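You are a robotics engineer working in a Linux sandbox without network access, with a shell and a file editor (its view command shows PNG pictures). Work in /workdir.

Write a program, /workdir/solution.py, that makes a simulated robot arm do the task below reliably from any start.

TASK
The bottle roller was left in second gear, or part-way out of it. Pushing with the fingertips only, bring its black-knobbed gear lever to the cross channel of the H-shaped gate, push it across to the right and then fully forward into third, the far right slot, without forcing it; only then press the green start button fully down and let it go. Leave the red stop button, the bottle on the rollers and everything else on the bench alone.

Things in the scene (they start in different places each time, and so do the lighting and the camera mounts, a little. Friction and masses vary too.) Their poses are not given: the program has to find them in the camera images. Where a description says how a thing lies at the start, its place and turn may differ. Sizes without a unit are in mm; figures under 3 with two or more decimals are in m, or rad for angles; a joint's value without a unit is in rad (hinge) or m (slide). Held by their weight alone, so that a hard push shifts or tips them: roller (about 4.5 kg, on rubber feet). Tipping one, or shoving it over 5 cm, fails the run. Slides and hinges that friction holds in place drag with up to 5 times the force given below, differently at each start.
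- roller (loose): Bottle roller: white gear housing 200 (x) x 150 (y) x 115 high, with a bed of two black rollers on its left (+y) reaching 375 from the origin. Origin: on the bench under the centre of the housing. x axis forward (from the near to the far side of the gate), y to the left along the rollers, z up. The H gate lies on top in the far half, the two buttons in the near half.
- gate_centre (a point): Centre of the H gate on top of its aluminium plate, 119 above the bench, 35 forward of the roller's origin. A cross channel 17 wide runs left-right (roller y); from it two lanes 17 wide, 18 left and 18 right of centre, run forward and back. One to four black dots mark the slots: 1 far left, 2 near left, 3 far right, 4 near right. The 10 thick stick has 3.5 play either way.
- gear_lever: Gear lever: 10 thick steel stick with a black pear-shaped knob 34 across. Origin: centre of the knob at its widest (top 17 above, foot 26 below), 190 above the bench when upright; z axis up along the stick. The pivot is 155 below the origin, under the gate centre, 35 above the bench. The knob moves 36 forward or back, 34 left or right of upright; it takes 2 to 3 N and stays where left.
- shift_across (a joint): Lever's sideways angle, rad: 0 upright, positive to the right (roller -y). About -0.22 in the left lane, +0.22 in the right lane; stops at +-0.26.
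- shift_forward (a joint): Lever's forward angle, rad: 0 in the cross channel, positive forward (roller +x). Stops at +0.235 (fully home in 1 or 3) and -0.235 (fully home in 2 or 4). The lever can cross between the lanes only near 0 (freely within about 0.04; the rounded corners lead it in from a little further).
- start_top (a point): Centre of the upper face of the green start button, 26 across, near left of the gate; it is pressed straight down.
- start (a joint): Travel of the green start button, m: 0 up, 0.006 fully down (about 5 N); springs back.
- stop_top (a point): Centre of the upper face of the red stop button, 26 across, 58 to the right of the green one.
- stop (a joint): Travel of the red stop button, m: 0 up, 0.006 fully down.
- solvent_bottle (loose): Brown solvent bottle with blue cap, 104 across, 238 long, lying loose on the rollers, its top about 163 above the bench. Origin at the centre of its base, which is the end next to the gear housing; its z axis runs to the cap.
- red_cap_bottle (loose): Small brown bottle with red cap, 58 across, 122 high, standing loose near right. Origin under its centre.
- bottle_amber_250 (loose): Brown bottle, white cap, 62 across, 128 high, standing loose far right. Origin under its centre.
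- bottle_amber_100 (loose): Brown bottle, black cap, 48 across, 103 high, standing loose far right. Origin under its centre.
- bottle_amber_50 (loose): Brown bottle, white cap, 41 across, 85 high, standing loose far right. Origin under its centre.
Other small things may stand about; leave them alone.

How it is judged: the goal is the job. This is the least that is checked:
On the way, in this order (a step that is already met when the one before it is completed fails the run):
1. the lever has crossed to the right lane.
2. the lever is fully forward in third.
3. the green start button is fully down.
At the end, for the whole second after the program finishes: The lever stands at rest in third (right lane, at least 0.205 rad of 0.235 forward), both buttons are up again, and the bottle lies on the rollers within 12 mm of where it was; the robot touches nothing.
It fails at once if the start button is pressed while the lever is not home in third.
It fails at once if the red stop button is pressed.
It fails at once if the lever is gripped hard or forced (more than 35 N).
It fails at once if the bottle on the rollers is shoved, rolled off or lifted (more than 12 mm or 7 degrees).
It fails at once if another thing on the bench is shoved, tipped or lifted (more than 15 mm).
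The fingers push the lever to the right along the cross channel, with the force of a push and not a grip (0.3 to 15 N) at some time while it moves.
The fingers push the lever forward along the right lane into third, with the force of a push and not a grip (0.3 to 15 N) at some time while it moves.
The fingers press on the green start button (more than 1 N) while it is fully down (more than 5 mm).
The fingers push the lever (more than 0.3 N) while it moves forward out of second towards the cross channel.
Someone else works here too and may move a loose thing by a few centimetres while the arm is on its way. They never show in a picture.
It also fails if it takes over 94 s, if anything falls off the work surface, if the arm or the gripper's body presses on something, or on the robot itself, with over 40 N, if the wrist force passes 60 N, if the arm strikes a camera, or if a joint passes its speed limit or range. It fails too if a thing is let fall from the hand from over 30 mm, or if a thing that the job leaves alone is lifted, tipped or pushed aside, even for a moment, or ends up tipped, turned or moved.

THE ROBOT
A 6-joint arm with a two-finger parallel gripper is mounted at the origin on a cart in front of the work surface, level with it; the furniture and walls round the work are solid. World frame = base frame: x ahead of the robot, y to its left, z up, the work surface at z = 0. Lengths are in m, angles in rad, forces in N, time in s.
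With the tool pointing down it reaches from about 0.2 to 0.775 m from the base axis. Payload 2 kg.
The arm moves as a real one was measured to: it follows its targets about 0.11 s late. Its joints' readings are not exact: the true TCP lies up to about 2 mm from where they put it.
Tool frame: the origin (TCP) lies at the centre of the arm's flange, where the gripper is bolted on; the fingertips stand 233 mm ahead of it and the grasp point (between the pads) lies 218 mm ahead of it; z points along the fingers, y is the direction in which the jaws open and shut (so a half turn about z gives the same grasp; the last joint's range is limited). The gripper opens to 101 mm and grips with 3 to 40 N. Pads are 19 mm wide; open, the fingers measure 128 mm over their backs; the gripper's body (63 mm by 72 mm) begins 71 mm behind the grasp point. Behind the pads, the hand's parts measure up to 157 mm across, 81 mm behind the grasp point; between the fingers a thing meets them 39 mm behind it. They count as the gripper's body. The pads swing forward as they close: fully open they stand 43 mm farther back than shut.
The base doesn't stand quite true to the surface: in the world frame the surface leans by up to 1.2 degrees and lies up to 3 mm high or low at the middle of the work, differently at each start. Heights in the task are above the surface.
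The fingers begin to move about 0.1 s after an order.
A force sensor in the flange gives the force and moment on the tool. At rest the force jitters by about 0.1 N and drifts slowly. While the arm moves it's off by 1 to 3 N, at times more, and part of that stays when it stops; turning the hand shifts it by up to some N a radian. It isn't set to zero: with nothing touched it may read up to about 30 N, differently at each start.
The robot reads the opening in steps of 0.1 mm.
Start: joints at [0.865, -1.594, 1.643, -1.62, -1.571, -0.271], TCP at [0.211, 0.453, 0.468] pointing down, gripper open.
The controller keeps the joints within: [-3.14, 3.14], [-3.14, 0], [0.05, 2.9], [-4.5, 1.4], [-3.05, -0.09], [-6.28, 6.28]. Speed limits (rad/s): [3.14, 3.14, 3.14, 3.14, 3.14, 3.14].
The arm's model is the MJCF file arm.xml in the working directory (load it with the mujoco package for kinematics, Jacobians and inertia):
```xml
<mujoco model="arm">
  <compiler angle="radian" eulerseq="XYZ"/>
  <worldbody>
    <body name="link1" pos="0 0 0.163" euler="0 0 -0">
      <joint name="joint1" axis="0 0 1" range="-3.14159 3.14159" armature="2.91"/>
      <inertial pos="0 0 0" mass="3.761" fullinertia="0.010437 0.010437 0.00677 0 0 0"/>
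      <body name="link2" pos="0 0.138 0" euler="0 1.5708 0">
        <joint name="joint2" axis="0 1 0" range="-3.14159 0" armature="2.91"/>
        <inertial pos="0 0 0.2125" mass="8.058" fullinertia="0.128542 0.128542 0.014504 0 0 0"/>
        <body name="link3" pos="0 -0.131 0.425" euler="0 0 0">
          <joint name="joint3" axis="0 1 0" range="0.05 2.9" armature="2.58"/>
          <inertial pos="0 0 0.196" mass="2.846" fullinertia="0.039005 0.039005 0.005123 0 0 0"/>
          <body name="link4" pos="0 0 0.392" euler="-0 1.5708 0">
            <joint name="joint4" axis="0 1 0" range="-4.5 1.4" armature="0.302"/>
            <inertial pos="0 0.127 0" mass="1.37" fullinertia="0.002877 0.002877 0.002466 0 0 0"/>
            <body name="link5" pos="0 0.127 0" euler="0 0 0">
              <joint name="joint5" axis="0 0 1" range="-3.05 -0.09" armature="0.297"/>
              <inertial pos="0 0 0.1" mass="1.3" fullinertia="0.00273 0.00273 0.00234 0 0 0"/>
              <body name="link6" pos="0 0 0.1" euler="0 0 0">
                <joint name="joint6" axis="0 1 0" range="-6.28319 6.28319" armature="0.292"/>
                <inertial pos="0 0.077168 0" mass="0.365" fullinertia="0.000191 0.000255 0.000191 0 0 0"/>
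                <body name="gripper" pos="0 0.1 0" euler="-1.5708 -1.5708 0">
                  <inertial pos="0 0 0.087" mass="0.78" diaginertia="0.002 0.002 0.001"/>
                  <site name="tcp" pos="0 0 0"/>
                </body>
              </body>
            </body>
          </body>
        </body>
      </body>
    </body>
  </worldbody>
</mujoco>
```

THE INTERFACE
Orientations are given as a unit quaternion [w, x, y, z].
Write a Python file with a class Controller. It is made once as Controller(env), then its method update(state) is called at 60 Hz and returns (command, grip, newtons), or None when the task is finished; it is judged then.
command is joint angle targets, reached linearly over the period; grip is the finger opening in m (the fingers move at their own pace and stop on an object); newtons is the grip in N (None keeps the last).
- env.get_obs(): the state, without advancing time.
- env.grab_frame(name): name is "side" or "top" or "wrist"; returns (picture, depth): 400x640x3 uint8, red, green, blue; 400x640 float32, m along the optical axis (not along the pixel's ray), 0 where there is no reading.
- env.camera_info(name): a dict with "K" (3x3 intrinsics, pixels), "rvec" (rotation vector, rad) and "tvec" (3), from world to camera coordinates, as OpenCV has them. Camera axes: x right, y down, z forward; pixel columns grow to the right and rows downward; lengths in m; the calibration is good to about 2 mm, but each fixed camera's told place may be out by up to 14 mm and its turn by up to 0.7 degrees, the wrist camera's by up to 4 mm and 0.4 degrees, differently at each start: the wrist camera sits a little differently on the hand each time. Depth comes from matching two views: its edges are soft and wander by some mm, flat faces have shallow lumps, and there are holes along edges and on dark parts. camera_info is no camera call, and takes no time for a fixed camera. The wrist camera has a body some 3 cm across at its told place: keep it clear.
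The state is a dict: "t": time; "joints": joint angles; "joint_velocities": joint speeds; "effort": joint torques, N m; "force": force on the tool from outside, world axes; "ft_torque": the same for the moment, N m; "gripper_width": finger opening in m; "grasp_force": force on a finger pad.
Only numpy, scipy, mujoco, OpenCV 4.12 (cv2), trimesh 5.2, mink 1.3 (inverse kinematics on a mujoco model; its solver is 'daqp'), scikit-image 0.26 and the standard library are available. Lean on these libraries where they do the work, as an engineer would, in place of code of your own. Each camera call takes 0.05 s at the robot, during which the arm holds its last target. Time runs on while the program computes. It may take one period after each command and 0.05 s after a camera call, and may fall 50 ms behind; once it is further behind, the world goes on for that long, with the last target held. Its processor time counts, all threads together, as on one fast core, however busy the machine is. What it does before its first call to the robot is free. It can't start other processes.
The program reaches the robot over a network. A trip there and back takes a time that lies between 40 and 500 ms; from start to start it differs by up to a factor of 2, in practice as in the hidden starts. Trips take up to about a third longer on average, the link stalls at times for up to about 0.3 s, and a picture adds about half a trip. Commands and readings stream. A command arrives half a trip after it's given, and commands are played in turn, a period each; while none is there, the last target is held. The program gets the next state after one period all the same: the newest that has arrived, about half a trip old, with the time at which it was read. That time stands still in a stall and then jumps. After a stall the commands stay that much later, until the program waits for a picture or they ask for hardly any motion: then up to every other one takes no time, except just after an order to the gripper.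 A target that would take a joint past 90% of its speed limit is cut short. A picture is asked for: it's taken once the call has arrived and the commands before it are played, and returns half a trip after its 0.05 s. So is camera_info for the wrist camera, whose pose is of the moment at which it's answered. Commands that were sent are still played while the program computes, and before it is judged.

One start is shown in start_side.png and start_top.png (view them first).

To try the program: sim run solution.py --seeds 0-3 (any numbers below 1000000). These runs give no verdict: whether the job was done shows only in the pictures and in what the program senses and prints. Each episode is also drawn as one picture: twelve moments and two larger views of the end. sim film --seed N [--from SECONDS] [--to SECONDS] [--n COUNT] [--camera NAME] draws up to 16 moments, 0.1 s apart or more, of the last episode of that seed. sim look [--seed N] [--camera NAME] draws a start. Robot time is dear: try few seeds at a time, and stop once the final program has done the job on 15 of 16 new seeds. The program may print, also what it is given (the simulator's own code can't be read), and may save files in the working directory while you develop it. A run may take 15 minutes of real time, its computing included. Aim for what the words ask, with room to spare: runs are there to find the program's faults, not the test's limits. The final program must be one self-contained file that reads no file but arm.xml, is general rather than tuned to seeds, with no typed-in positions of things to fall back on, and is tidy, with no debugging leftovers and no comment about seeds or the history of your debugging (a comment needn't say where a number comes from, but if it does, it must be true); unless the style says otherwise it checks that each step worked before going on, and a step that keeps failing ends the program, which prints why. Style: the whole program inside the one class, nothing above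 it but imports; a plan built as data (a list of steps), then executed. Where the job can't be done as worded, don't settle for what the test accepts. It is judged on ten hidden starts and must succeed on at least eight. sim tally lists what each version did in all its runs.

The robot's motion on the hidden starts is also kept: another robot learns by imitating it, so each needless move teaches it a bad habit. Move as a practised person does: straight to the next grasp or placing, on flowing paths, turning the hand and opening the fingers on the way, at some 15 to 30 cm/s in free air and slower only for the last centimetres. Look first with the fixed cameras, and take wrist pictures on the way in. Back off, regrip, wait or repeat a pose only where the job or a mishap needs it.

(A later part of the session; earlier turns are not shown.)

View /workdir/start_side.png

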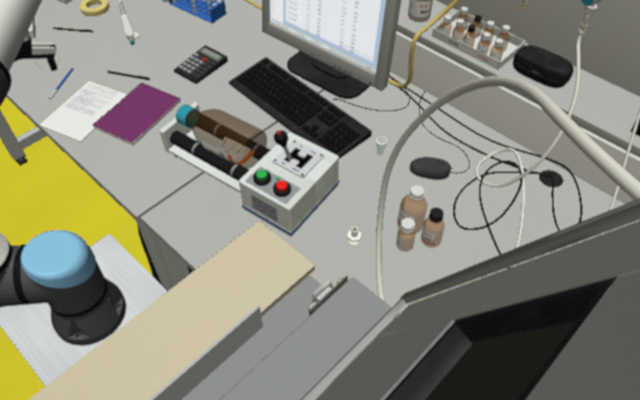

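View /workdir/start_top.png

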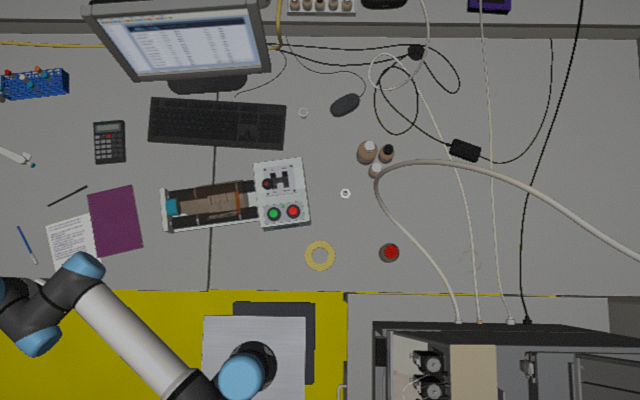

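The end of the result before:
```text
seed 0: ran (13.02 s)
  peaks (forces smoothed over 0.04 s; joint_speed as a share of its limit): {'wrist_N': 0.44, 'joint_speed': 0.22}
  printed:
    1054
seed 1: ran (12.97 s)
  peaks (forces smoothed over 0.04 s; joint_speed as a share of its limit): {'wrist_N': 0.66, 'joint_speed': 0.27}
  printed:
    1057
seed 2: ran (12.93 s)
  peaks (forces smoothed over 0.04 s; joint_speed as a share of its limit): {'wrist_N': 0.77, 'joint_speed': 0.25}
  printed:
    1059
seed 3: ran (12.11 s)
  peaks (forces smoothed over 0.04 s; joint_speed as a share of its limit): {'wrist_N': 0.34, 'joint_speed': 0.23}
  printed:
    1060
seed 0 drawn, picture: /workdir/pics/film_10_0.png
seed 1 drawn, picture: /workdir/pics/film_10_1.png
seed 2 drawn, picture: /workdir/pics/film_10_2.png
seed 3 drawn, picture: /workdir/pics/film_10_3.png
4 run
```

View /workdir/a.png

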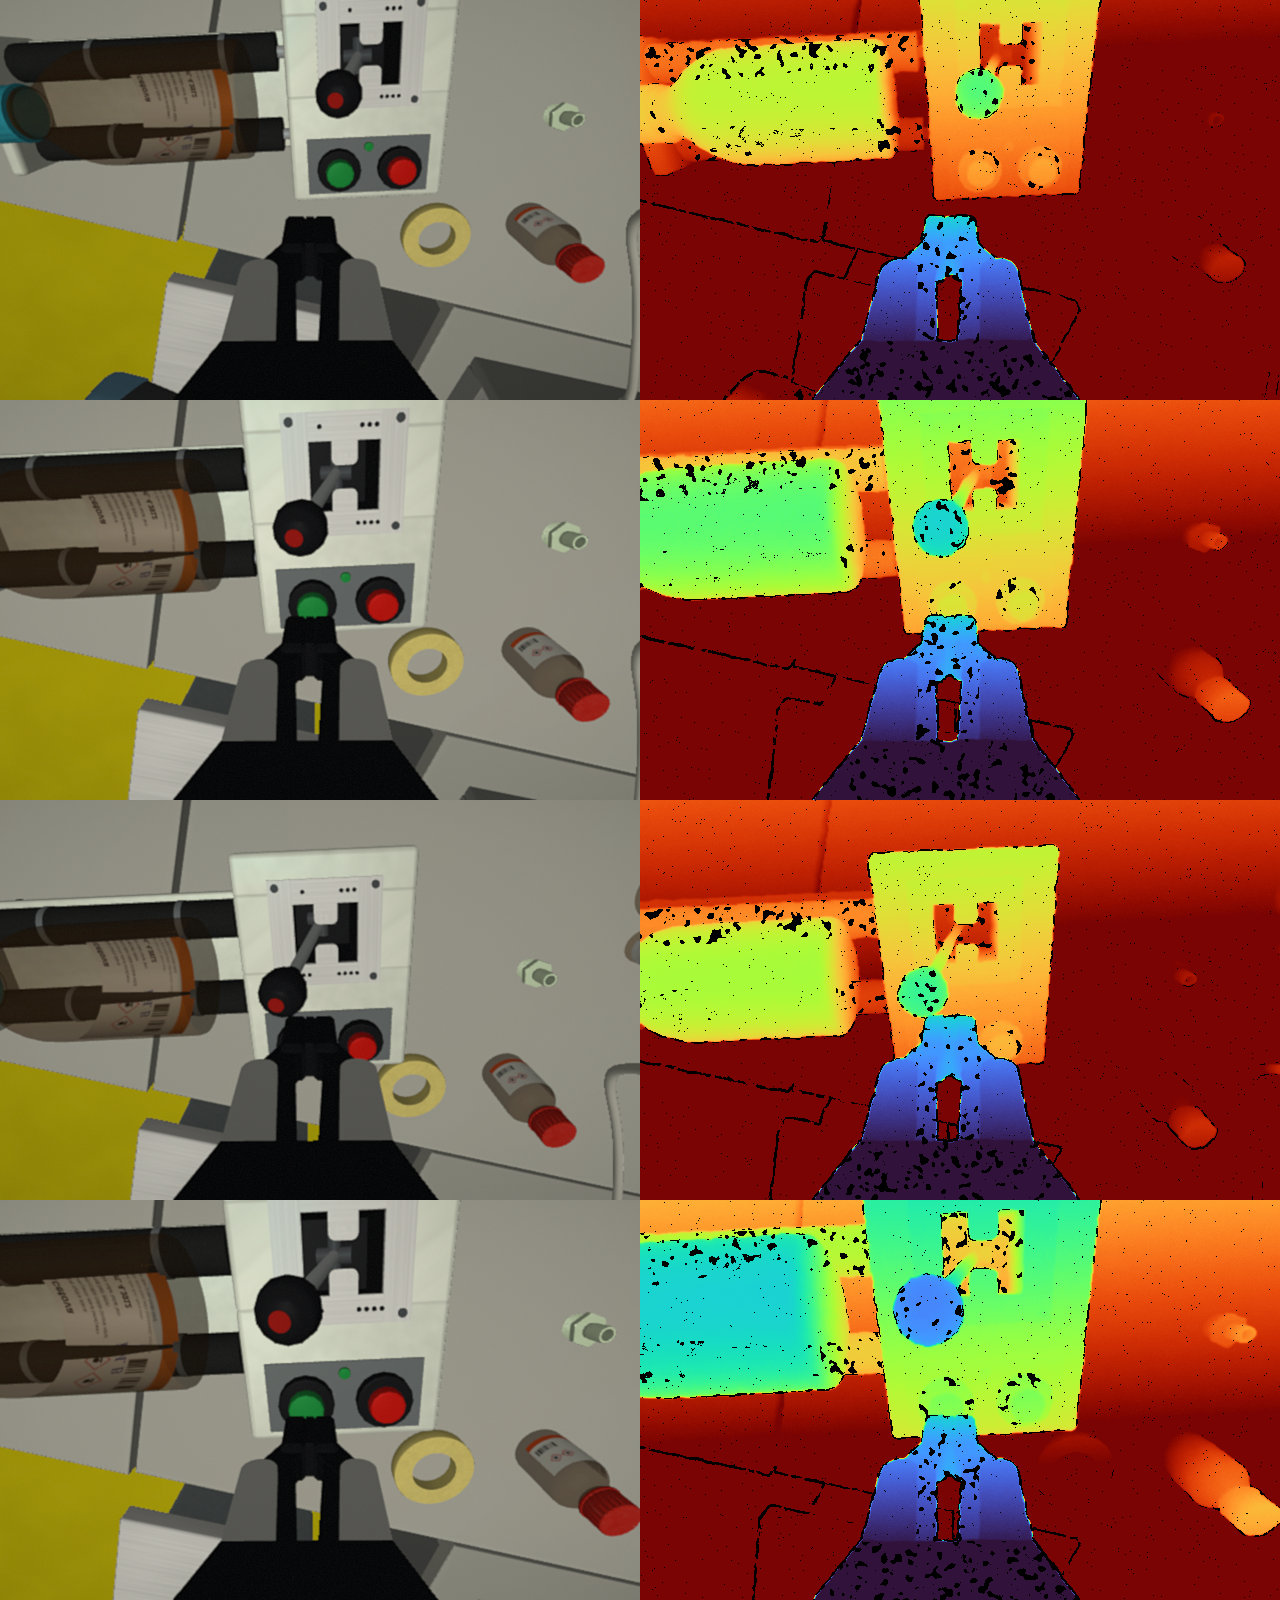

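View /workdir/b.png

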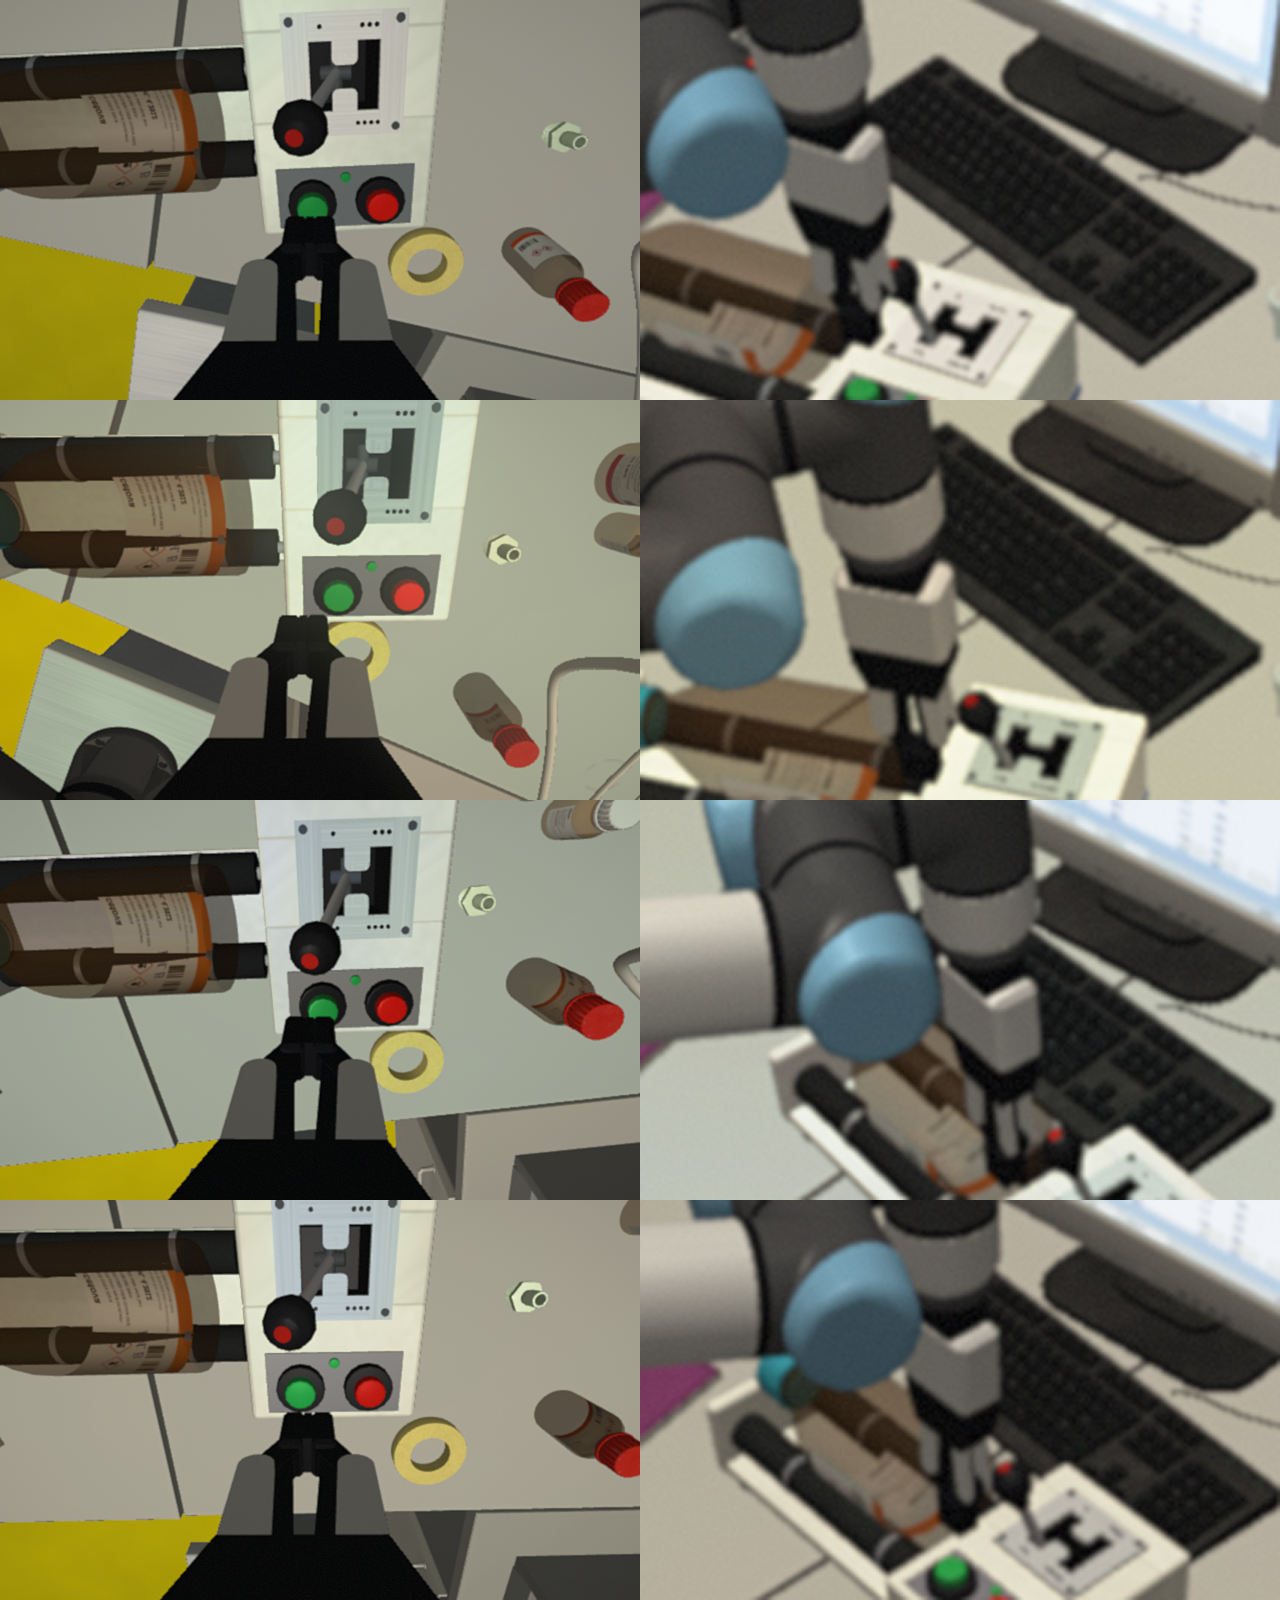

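```bash
cd /workdir; cat > v4.py <<'E'
import pickle,glob,cv2,numpy as np,mujoco
np.set_printoptions(precision=4,suppress=True)
D=[pickle.load(open(f,'rb')) for f in sorted(glob.glob('data/w*'))]
m=mujoco.MjModel.from_xml_path('arm.xml');da=mujoco.MjData(m)
def fk(q):
    da.qpos[:]=q;mujoco.mj_forward(m,da);return da.site_xmat[0].reshape(3,3).copy(),da.site_xpos[0].copy()
def cloud(z,c):
    R=cv2.Rodrigues(c['rvec'])[0];K=c['K'];v,u=np.mgrid[:400,:640]
    P=np.dstack([(u-K[0,2])/K[0,0]*z,(v-K[1,2])/K[1,1]*z,z]);return (P-c['tvec'])@R
if __name__=='__main__':
  rows=[];F=[]
  for d in D:
    row=[];y=d['yaw'];Rr=np.array([[np.cos(y),-np.sin(y),0],[np.sin(y),np.cos(y),0],[0,0,1]]);fp=[]
    for w in d['w']:
        im,z=w['f'];c=w['c'];P=cloud(z,c);L=(P-d['o'])@Rr
        ok=(z>0)&(abs(L[...,0])<.12)&(abs(L[...,1])<.09)&(abs(L[...,2]-.115)<.012)&(im.min(2)>110)
        Q=L[ok];A=np.c_[Q[:,:2],np.ones(len(Q))];k=np.ones(len(Q),bool)
        for t in [.004,.002,.0015,.001,.001]:
            a=np.linalg.lstsq(A[k],Q[k,2],rcond=None)[0];k=abs(A@a-Q[:,2])<t
        Rt,pt=fk(w['st']['joints']);R=cv2.Rodrigues(c['rvec'])[0]
        print(a,k.mean(),Rt.T@(-R.T@c['tvec']-pt),w['st']['gripper_width'])
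        X,Y=np.meshgrid(np.arange(.11,-.11,-.0005),np.arange(.09,-.09,-.0005),indexing='ij')
        W=np.dstack([X,Y,a[0]*X+a[1]*Y+a[2]+.004])@Rr.T+d['o'];C=(W@R.T+c['tvec'])@c['K'].T
        row.append(cv2.remap(im,np.float32(C[...,0]/C[...,2]),np.float32(C[...,1]/C[...,2]),cv2.INTER_CUBIC))
        T=(P-pt)@Rt;fp.append(T[(z>0)&(T[...,2]<.245)&(T[...,2]>.15)&(abs(T[...,1])<.05)&(T[...,0]<.025)])
    rows.append(np.hstack(row));F.append(np.vstack(fp))
  cv2.imwrite('a.png',np.vstack(rows[:3])[:,:,::-1])
  o=np.zeros((1000,1600,3),np.uint8)
  for i,f in enumerate(F):
    for p in f:
        r=int((p[2]-.15)*5000)
        cv2.circle(o,(int(200+400*i+p[1]*5000),r),0,(255,255,255));cv2.circle(o,(int(200+400*i+p[0]*5000),r+500),0,(255,255,255))
  for r in range(0,1000,50):o[r,:,2]=150
  for r in range(0,1600,50):o[:,r,2]=150
  cv2.imwrite('b.png',o)
  cv2.imwrite('c.png',np.hstack([cv2.resize(np.clip(d['w'][2-2*(i>0)]['f'][0][195:305,250:370,::-1]*4.,0,255).astype(np.uint8),None,fx=5,fy=5,interpolation=cv2.INTER_CUBIC) for i,d in enumerate(D[:3])]))
E
python v4.py
```

View /workdir/a.png

View /workdir/b.png

View /workdir/c.png

```text
[0.0227 0.0171 0.1207] 0.3453548614254816 [0.0876 0.0045 0.0602] -0.0
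[0.0083 0.0172 0.1203] 0.4578357523424582 [0.0876 0.0045 0.0602] -0.0
[0.0019 0.0188 0.1203] 0.5072475806786559 [0.0876 0.0045 0.0603] -0.0
[0.0207 0.0197 0.1209] 0.36770502668573624 [0.0876 0.0045 0.0603] -0.0
[-0.0114  0.0074  0.1151] 0.4205013980380077 [0.0876 0.0045 0.0603] -0.0
[0.004  0.0036 0.1159] 0.30213054494843156 [0.0876 0.0045 0.0603] -0.0
[-0.0204  0.0096  0.1153] 0.49620213310244404 [0.0876 0.0045 0.0603] -0.0
[-0.0147  0.0081  0.1152] 0.5049622731289511 [0.0876 0.0045 0.0603] -0.0
[0.0184 0.0114 0.1156] 0.32551086362054393 [0.0876 0.0045 0.0603] -0.0
[0.0035 0.0122 0.1149] 0.48464991673303887 [0.0876 0.0045 0.0602] -0.0
[0.0012 0.0127 0.1149] 0.5065662002152852 [0.0876 0.0045 0.0603] -0.0
[0.0288 0.0143 0.116 ] 0.3044681287149006 [0.0876 0.0045 0.0603] -0.0
[0.0218 0.0095 0.1158] 0.40317870649624205 [0.0876 0.0045 0.0603] -0.0
[0.0342 0.0137 0.1165] 0.2837895790150811 [0.0876 0.0045 0.0603] -0.0
[0.0147 0.0115 0.1158] 0.4940020992652572 [0.0876 0.0045 0.0602] -0.0
[0.0164 0.0127 0.1157] 0.46797736073875484 [0.0876 0.0045 0.0603] -0.0
```

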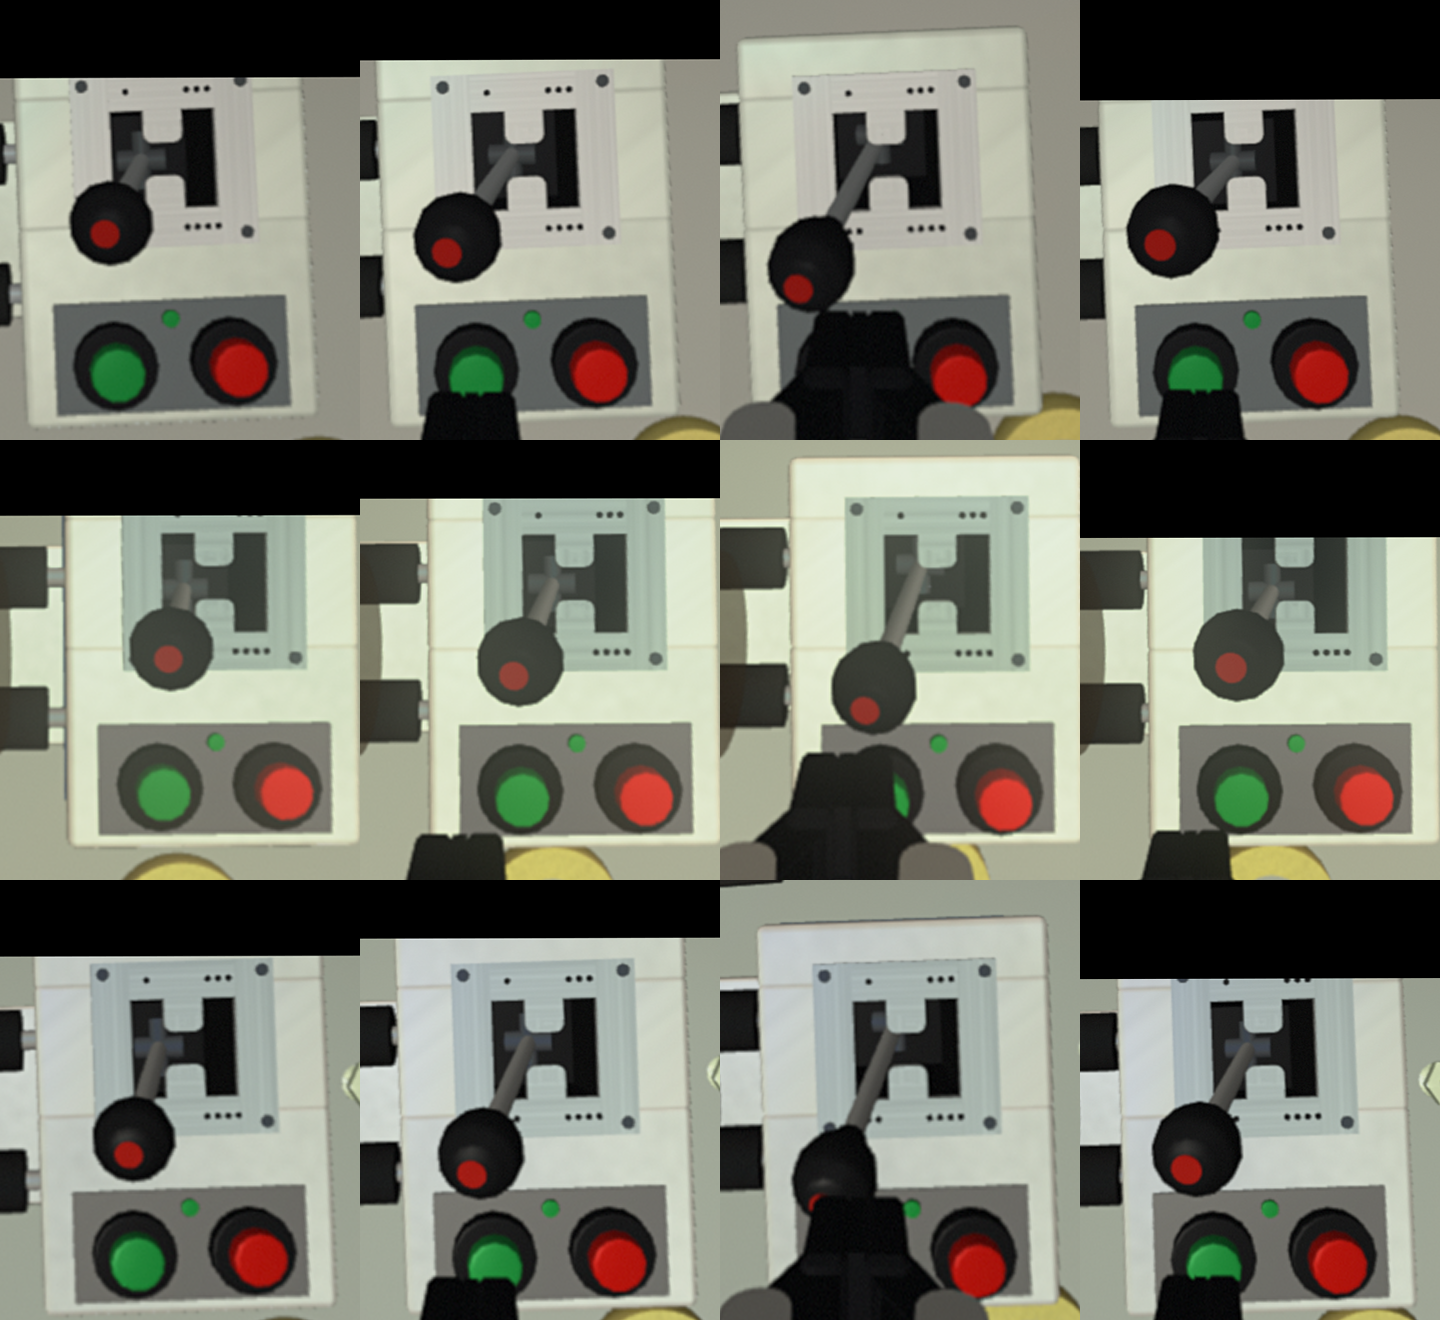

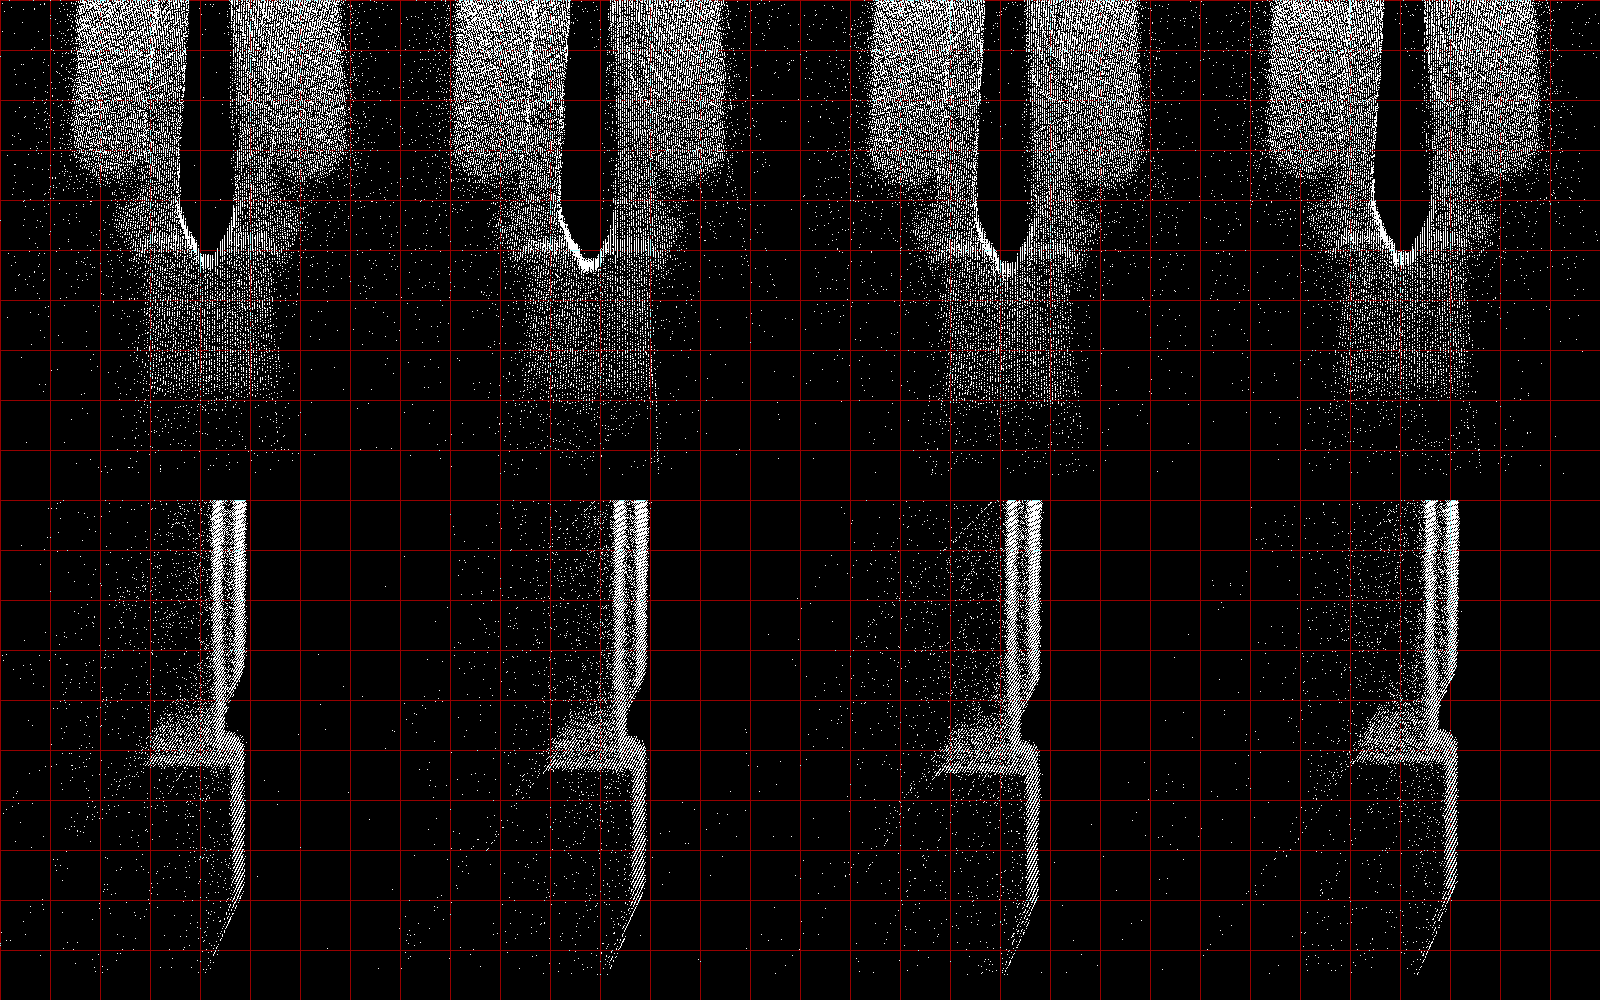

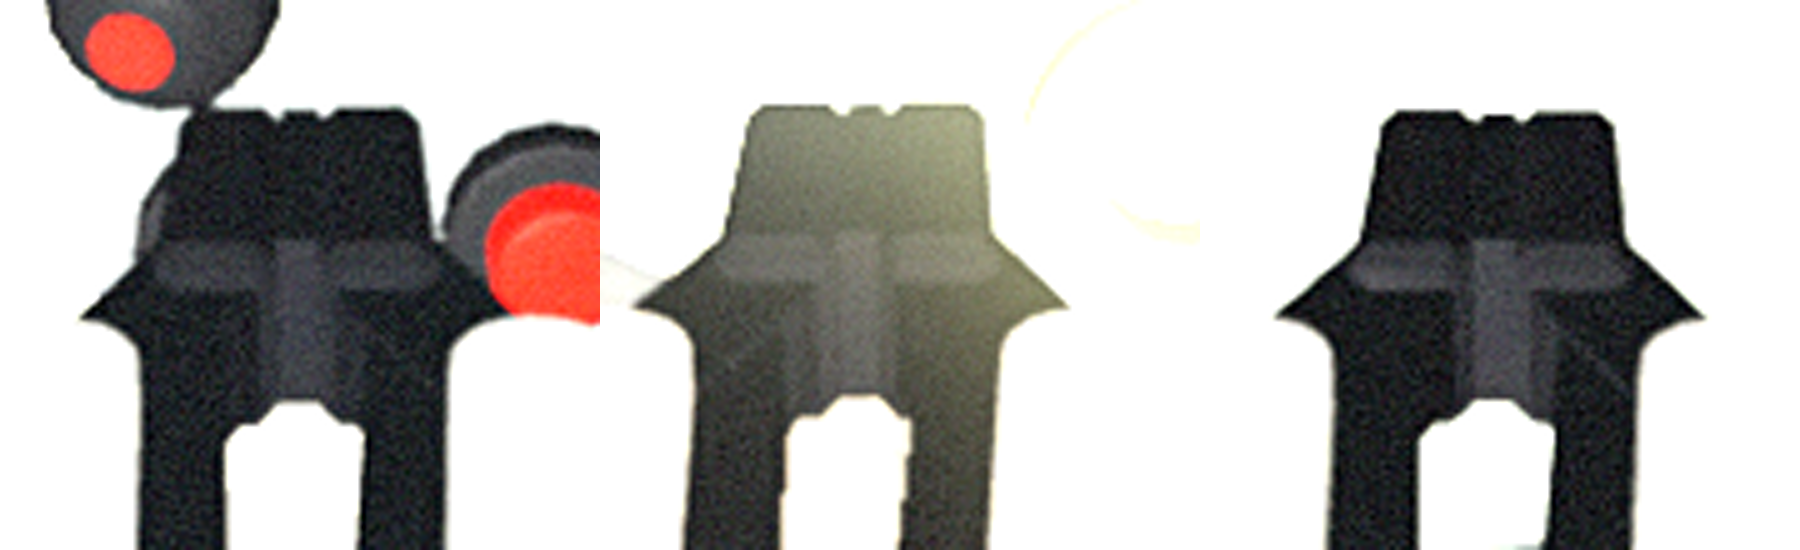

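```bash
cd /workdir; cat > v5.py <<'E'
from v4 import *
from scipy.optimize import least_squares
M=np.array([(38,40),(38,-40),(-38,40),(-38,-40),(34.5,18)]+[(34.5,-18+5*i) for i in(-1,0,1)]+[(-34.5,18+5*i) for i in(-.5,.5)]+[(-34.5,-18+5*i) for i in(-1.5,-.5,.5,1.5)])*1e-3
acc=[[] for _ in M];prof=[];kp=[]
for d in D:
    y=d['yaw'];Rr=np.array([[np.cos(y),-np.sin(y),0],[np.sin(y),np.cos(y),0],[0,0,1]])
    print()
    for w in d['w']:
        im,z=w['f'];c=w['c'];P=cloud(z,c);L=(P-d['o'])@Rr;Rt,pt=fk(w['st']['joints']);R=cv2.Rodrigues(c['rvec'])[0]
        T=((P-pt)@Rt)[z>0]*1000
        fa=T[(T[:,2]>207)&(T[:,2]<222)&(abs(T[:,1])<7)&(abs(T[:,0]-9)<8)];fx=np.median(fa[:,0])
        li=T[(T[:,2]>150)&(T[:,2]<178)&(abs(T[:,1])<40)&(abs(T[:,0]-fx+1)<4)];fy=np.mean(np.percentile(li[:,1],[10,90]))
        sh=T[(abs(T[:,2]-200)<10)&(abs(T[:,1]-fy)<2.5)&(abs(T[:,0]-fx+10)<4)];
        g=cv2.cvtColor(im,cv2.COLOR_RGB2GRAY).astype(float);uc=int(315.4+(fy-4.5)*1.8);col=g[205:228,uc+10:uc+18].mean(1);e=np.maximum(-np.diff(col),0)**2
        print('fing %.2f %.2f %.2f n%d row %.1f'%(fx,fy,np.median(sh[:,2]),len(sh),205.5+e@np.arange(22)/e.sum()),end=' ')
        ok=(z>0)&(abs(L[...,0])<.12)&(abs(L[...,1])<.09)&(abs(L[...,2]-.115)<.012)&(im.min(2)>110)
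        h=np.median(L[ok,2]);Rf=Rr.copy();o=d['o']+[0,0,h-.115]
        for it in range(3):
            X,Y=np.meshgrid(np.arange(.11,-.04,-.0005),np.arange(.09,-.09,-.0005),indexing='ij')
            W=np.dstack([X,Y,X*0+.119])@Rf.T+o;C=(W@R.T+c['tvec'])@c['K'].T
            r=cv2.remap(np.float32(g),np.float32(C[...,0]/C[...,2]),np.float32(C[...,1]/C[...,2]),cv2.INTER_CUBIC)
            cl=cv2.morphologyEx(r,cv2.MORPH_CLOSE,np.ones((19,19)));dk=(cl-r)/(cl+1)
            k,l,s,ce=cv2.connectedComponentsWithStats(np.uint8((dk>.35)&(cl>100)))
            B=np.array([[.11-ce[i,1]*.0005-.035,.09-ce[i,0]*.0005] for i in range(1,k) if 8<s[i,4]<200])
            best=max(((np.exp(-(np.linalg.norm((M+(b-m_))[:,None]-B,axis=2).min(1)/.003)**2).sum(),tuple(b-m_)) for b in B for m_ in M))[1]
            dd=np.linalg.norm((M+best)[:,None]-B,axis=2);j=dd.argmin(1);u=dd.min(1)<.003
            A,inl=cv2.estimateAffinePartial2D(M[u]*1000,B[j[u]]*1000,ransacReprojThreshold=1.2);an=np.arctan2(A[1,0],A[0,0]);sc=np.hypot(A[1,0],A[0,0])
            Rz=cv2.Rodrigues(np.array([0,0,an]))[0];o=o+Rf@(np.r_[A[:,2]/1000,0]+[.035,0,0]-Rz@[.035,0,0]);Rf=Rf@Rz
            L=(P-o)@Rf;top=(z>0)&(abs(L[...,0])<.093)&(abs(L[...,1])<.068)&(abs(L[...,2]-.115)<.005)&((abs(L[...,0]-.035)>.05)|(abs(L[...,1])>.052))&((L[...,0]>-.028))
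            Q=L[top];a=np.linalg.lstsq(np.c_[Q[:,:2],np.ones(len(Q))],Q[:,2]-.115,rcond=None)[0]
            o=o+Rf@[0,0,.115+a[2]];Rf=Rf@cv2.Rodrigues(np.array([a[1],-a[0],0]))[0];o=o-Rf@[0,0,.115]
        for i in np.where(u)[0]: acc[i].append(B[j[i]]*1000)
        L=(P-o)@Rf;cam=(-R.T@c['tvec']-o)@Rf
        print('sc %.4f'%sc,u.sum(),(o+Rf@[.035,0,.119])*1000,Rf[:2,2],'yaw %.4f'%np.arctan2(Rf[1,0],Rf[0,0]))
        f=im.astype(float);red=(f[...,0]>1.7*f[...,1])&(f[...,0]>1.7*f[...,2])&(f[...,0]>60);gr=(f[...,1]>1.5*f[...,0])&(f[...,1]>1.4*f[...,2])&(f[...,1]>60)
        k,l,s,ce=cv2.connectedComponentsWithStats(np.uint8(red))
        for i in range(1,k):
            mm=(l==i)&(z>0)
            if mm.sum()>30:
                p=np.median(L[mm],0)
                if p[2]>.18 and abs(p[1])<.06:
                    ray=Rf.T@R.T@np.linalg.solve(c['K'],np.r_[ce[i],1]);ray/=np.linalg.norm(ray);q=cam-[.035,0,.035];b=q@ray;t=-b-np.sqrt(b*b-q@q+.172**2);u_=(q+t*ray)/.172
                    kc=u_*.155+[.035,0,.035];Q=L[(z>0)&(np.linalg.norm(L-kc,axis=2)<.021)];vd=(cam-kc)/np.linalg.norm(cam-kc);Q=Q[(Q-kc)@vd>.007]
                    so=least_squares(lambda x:np.linalg.norm(Q-x,axis=1)-.017,kc,loss='soft_l1',f_scale=.0005).x
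                    print('     knob',kc*1000,'fit diff',(so-kc)*1000,'inlay r %.1f'%(1000*np.linalg.norm(p-[.035,0,.035])),'f %.3f a %.3f'%(np.arcsin(u_[0]),np.arctan2(-u_[1],u_[2])))
        print('     green',np.median(L[gr&(z>0)&(L[...,0]<-.047)],0)*1000 ,'red',np.median(L[red&(z>0)&(L[...,2]<.14)&(abs(L[...,1])<.06)],0)*1000)
        for sy in (.029,-.029):
            rr=np.hypot(L[...,0]+.062,L[...,1]-sy);mm=(z>0)&(rr<.028)&(L[...,2]<.15)&(L[...,2]>.11);prof.append(np.c_[rr[mm],L[mm,2]])
for i,a in enumerate(acc): 
    if a:print(M[i]*1000,len(a),np.mean(a,0),np.std(a,0))
p=np.vstack(prof)*1000
for r in range(28):print(r,np.percentile(p[(p[:,0]>=r)&(p[:,0]<r+1),1],[10,50,90]))
E
python v5.py 2>&1 | grep -v -i warn
```

```text
  return _methods._mean(a, axis=axis, dtype=dtype,
  ret = um.true_divide(

fing 7.38 1.78 201.73 n97 row 215.9 sc 1.0049 8 [529.9665  -9.8979 124.0689] [ 0.004  -0.0174] yaw 0.2796
     knob [  7.3873  29.0568 184.7272] fit diff [-0.387  -0.2944  0.1838] inlay r 172.0 f -0.179 a -0.192
     green [-67.6011  19.4697 137.5506] red [-63.642  -37.2048 137.4758]
fing 7.53 1.82 202.02 n120 row 215.8 sc 1.0026 11 [529.185  -13.604  124.2876] [ 0.0044 -0.0182] yaw 0.3485
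     knob [ 10.6207  33.279  184.4094] fit diff [-0.3294  0.1088  0.5296] inlay r 172.3 f -0.158 a -0.219
     green [-60.952   29.031  137.6681] red [-63.8879 -28.0129 137.3151]
fing 7.57 1.87 201.80 n142 row 212.8 sc 1.0023 13 [529.064  -14.6099 124.4951] [ 0.0042 -0.0183] yaw 0.3495
     knob [ 10.6681  33.3731 184.3961] fit diff [-0.2625  0.2373  0.4239] inlay r 172.1 f -0.158 a -0.220
     green [nan nan nan] red [-61.7755 -28.7561 137.5848]
fing 7.67 1.86 201.89 n139 row 215.8 sc 1.0155 6 [529.5004 -13.1604 124.2947] [ 0.0052 -0.0179] yaw 0.3458
     knob [ 10.06    33.0628 184.3648] fit diff [-0.2741 -0.0317  0.4966] inlay r 172.3 f -0.162 a -0.218
     green [-60.9922  28.2259 137.571 ] red [-64.2525 -28.5027 137.3221]

fing 7.73 -2.29 202.64 n154 row 214.4 sc 1.0093 5 [537.6745 -85.7487 117.7328] [ 0.0193 -0.0004] yaw 0.5254
     knob [  5.3407  32.8975 183.5365] fit diff [-0.2583  0.1002  0.6983] inlay r 172.7 f -0.193 a -0.218
     green [-65.469   28.9695 137.7119] red [-65.2929 -28.2499 137.4278]
fing 7.74 -2.25 202.53 n121 row 214.4 sc 1.0045 11 [537.1641 -86.5755 117.9692] [ 0.0198 -0.0002] yaw 0.5250
     knob [  5.4632  33.0937 183.5173] fit diff [-0.2588  0.0653  0.5765] inlay r 172.6 f -0.192 a -0.219
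     green [-64.3766  29.1357 137.5322] red [-64.5192 -28.0878 137.3788]
fing 7.94 -2.24 202.49 n108 row 211.3 sc 1.0031 11 [537.1779 -87.5557 118.1177] [ 0.0189 -0.0003] yaw 0.5253
     knob [  5.4638  33.0555 183.5259] fit diff [-0.2736  0.0807  0.4962] inlay r 172.2 f -0.192 a -0.219
     green [-60.569   18.8926 136.3581] red [-63.7906 -28.272  137.3566]
fing 7.79 -2.22 202.75 n138 row 214.5 sc 1.0167 5 [537.1404 -85.8017 118.0582] [ 0.0192 -0.0009] yaw 0.5281
     knob [  5.2962  32.7849 183.5525] fit diff [-0.2843  0.0777  0.5182] inlay r 172.5 f -0.193 a -0.217
     green [-64.5893  28.9666 137.5216] red [-64.8808 -27.8258 137.6131]

fing 6.39 1.07 203.35 n115 row 216.2 sc 1.0031 11 [ 578.0588 -139.8879  118.7365] [-0.0012 -0.0126] yaw -0.0759
     knob [  0.0096  34.1487 182.0868] fit diff [-0.3128 -0.0578  0.5733] inlay r 172.3 f -0.228 a -0.228
     green [-64.5991  29.4784 137.5074] red [-64.5093 -27.5114 137.2687]
fing 6.50 1.06 203.25 n121 row 216.2 sc 1.0019 12 [ 577.5395 -140.0157  118.786 ] [-0.0023 -0.0125] yaw -0.0752
     knob [  0.0764  34.0841 182.1177] fit diff [-0.268   0.0997  0.4862] inlay r 172.4 f -0.227 a -0.228
     green [-60.8786  29.7448 137.6356] red [-64.042  -27.8567 137.388 ]
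fing 6.48 1.06 203.36 n148 row 214.4 sc 1.0024 13 [ 577.1291 -140.7483  118.8663] [-0.0025 -0.0127] yaw -0.0751
     green [-47.9181  -1.1518 118.5122] red [-62.8631 -28.1957 137.5339]
fing 6.42 1.09 203.30 n159 row 216.2 sc 0.9977 11 [ 577.3089 -139.7186  118.7498] [-0.0011 -0.0131] yaw -0.0733
     knob [  0.273   34.2351 182.1292] fit diff [-0.2692  0.2065  0.4806] inlay r 172.3 f -0.226 a -0.229
     green [-60.0592  30.1985 137.4642] red [-63.913  -27.4324 137.2822]

fing 10.12 0.67 201.26 n153 row 212.0 sc 1.0127 5 [577.2518 -64.2448 120.0631] [-0.0178 -0.0119] yaw 0.0172
     knob [  1.3822  31.7319 182.9457] fit diff [-0.307   0.0655  0.3072] inlay r 172.3 f -0.219 a -0.211
     green [-64.7954  28.6142 137.561 ] red [-64.8682 -28.4787 137.2997]
fing 10.02 0.71 201.35 n136 row 211.9 sc 0.9983 12 [576.2566 -65.1168 120.1319] [-0.0161 -0.0118] yaw 0.0197
     knob [  1.8547  32.1178 182.969 ] fit diff [-0.2705  0.1482  0.2322] inlay r 172.1 f -0.216 a -0.214
     green [-63.6972  28.8779 137.429 ] red [-63.8376 -28.1718 137.3468]
fing 10.08 0.78 201.11 n133 row 212.0 sc 0.9998 12 [576.0208 -65.8874 120.4214] [-0.018  -0.0114] yaw 0.0200
     knob [  2.0383  32.0009 183.0354] fit diff [-0.3008  0.2101  0.2435] inlay r 172.1 f -0.214 a -0.213
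     green [-59.6782  38.1354 137.1818] red [-62.9633 -28.8538 137.5138]
fing 10.12 0.67 201.43 n148 row 212.0 sc 1.0123 6 [576.6841 -64.6329 120.0911] [-0.0169 -0.0119] yaw 0.0185
     knob [  1.4625  31.8364 182.9415] fit diff [-0.3852  0.1126  0.2446] inlay r 172.1 f -0.218 a -0.212
     green [-64.2573  28.2343 137.3515] red [-64.4263 -28.4983 137.4083]
[38. 40.] 10 [37.8764 40.0607] [0.525  0.0701]
[ 38. -40.] 10 [ 38.1176 -40.1294] [0.2827 0.0676]
[-38.  40.] 1 [-36.9352  39.8519] [0. 0.]
[-38. -40.] 15 [-38.1973 -40.2193] [0.2308 0.1775]
[34.5 18. ] 11 [34.3495 18.0446] [0.7788 0.1432]
[ 34.5 -23. ] 11 [ 34.5847 -23.2268] [0.1231 0.06  ]
[ 34.5 -18. ] 11 [ 34.528  -18.0166] [0.12   0.0929]
[ 34.5 -13. ] 11 [ 34.5027 -12.7848] [0.1541 0.0729]
[-34.5  15.5] 8 [-34.6054  15.1822] [0.2499 0.3548]
[-34.5  20.5] 1 [-34.6111  20.25  ] [0. 0.]
[-34.5 -25.5] 16 [-34.6433 -25.8658] [0.2706 0.1778]
[-34.5 -20.5] 16 [-34.6793 -20.646 ] [0.2706 0.1403]
[-34.5 -15.5] 16 [-34.6802 -15.4577] [0.2936 0.1797]
[-34.5 -10.5] 15 [-34.658  -10.2956] [0.2711 0.1675]
0 [136.8969 137.976  138.7424]
1 [136.9474 137.9931 138.838 ]
2 [136.7969 137.9304 138.8015]
3 [136.9116 137.9866 138.8446]
4 [136.8946 137.9253 138.8058]
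5 [136.9151 137.9307 138.8332]
6 [136.8189 137.8688 138.7582]
7 [134.0356 137.5187 138.6608]
8 [129.0547 136.684  138.4237]
9 [128.0991 135.9554 138.4031]
10 [127.6042 134.6414 138.2867]
11 [127.3766 132.0486 138.2037]
12 [127.3388 129.1951 138.0245]
13 [127.2003 128.6024 137.7548]
14 [127.0368 128.3001 137.109 ]
15 [125.7878 127.892  134.6971]
16 [117.8337 126.7149 129.305 ]
17 [116.4962 124.6911 128.9331]
18 [116.0773 122.715  128.6976]
19 [115.9268 119.025  128.6876]
20 [115.836  117.3975 128.4002]
21 [115.7618 117.0093 127.9898]
22 [115.6969 116.8361 127.2628]
23 [115.6284 116.6753 125.507 ]
24 [115.5722 116.595  122.1937]
25 [115.4099 116.4879 119.3067]
26 [115.2181 116.4127 118.1555]
27 [115.0825 116.3591 117.7584]
```

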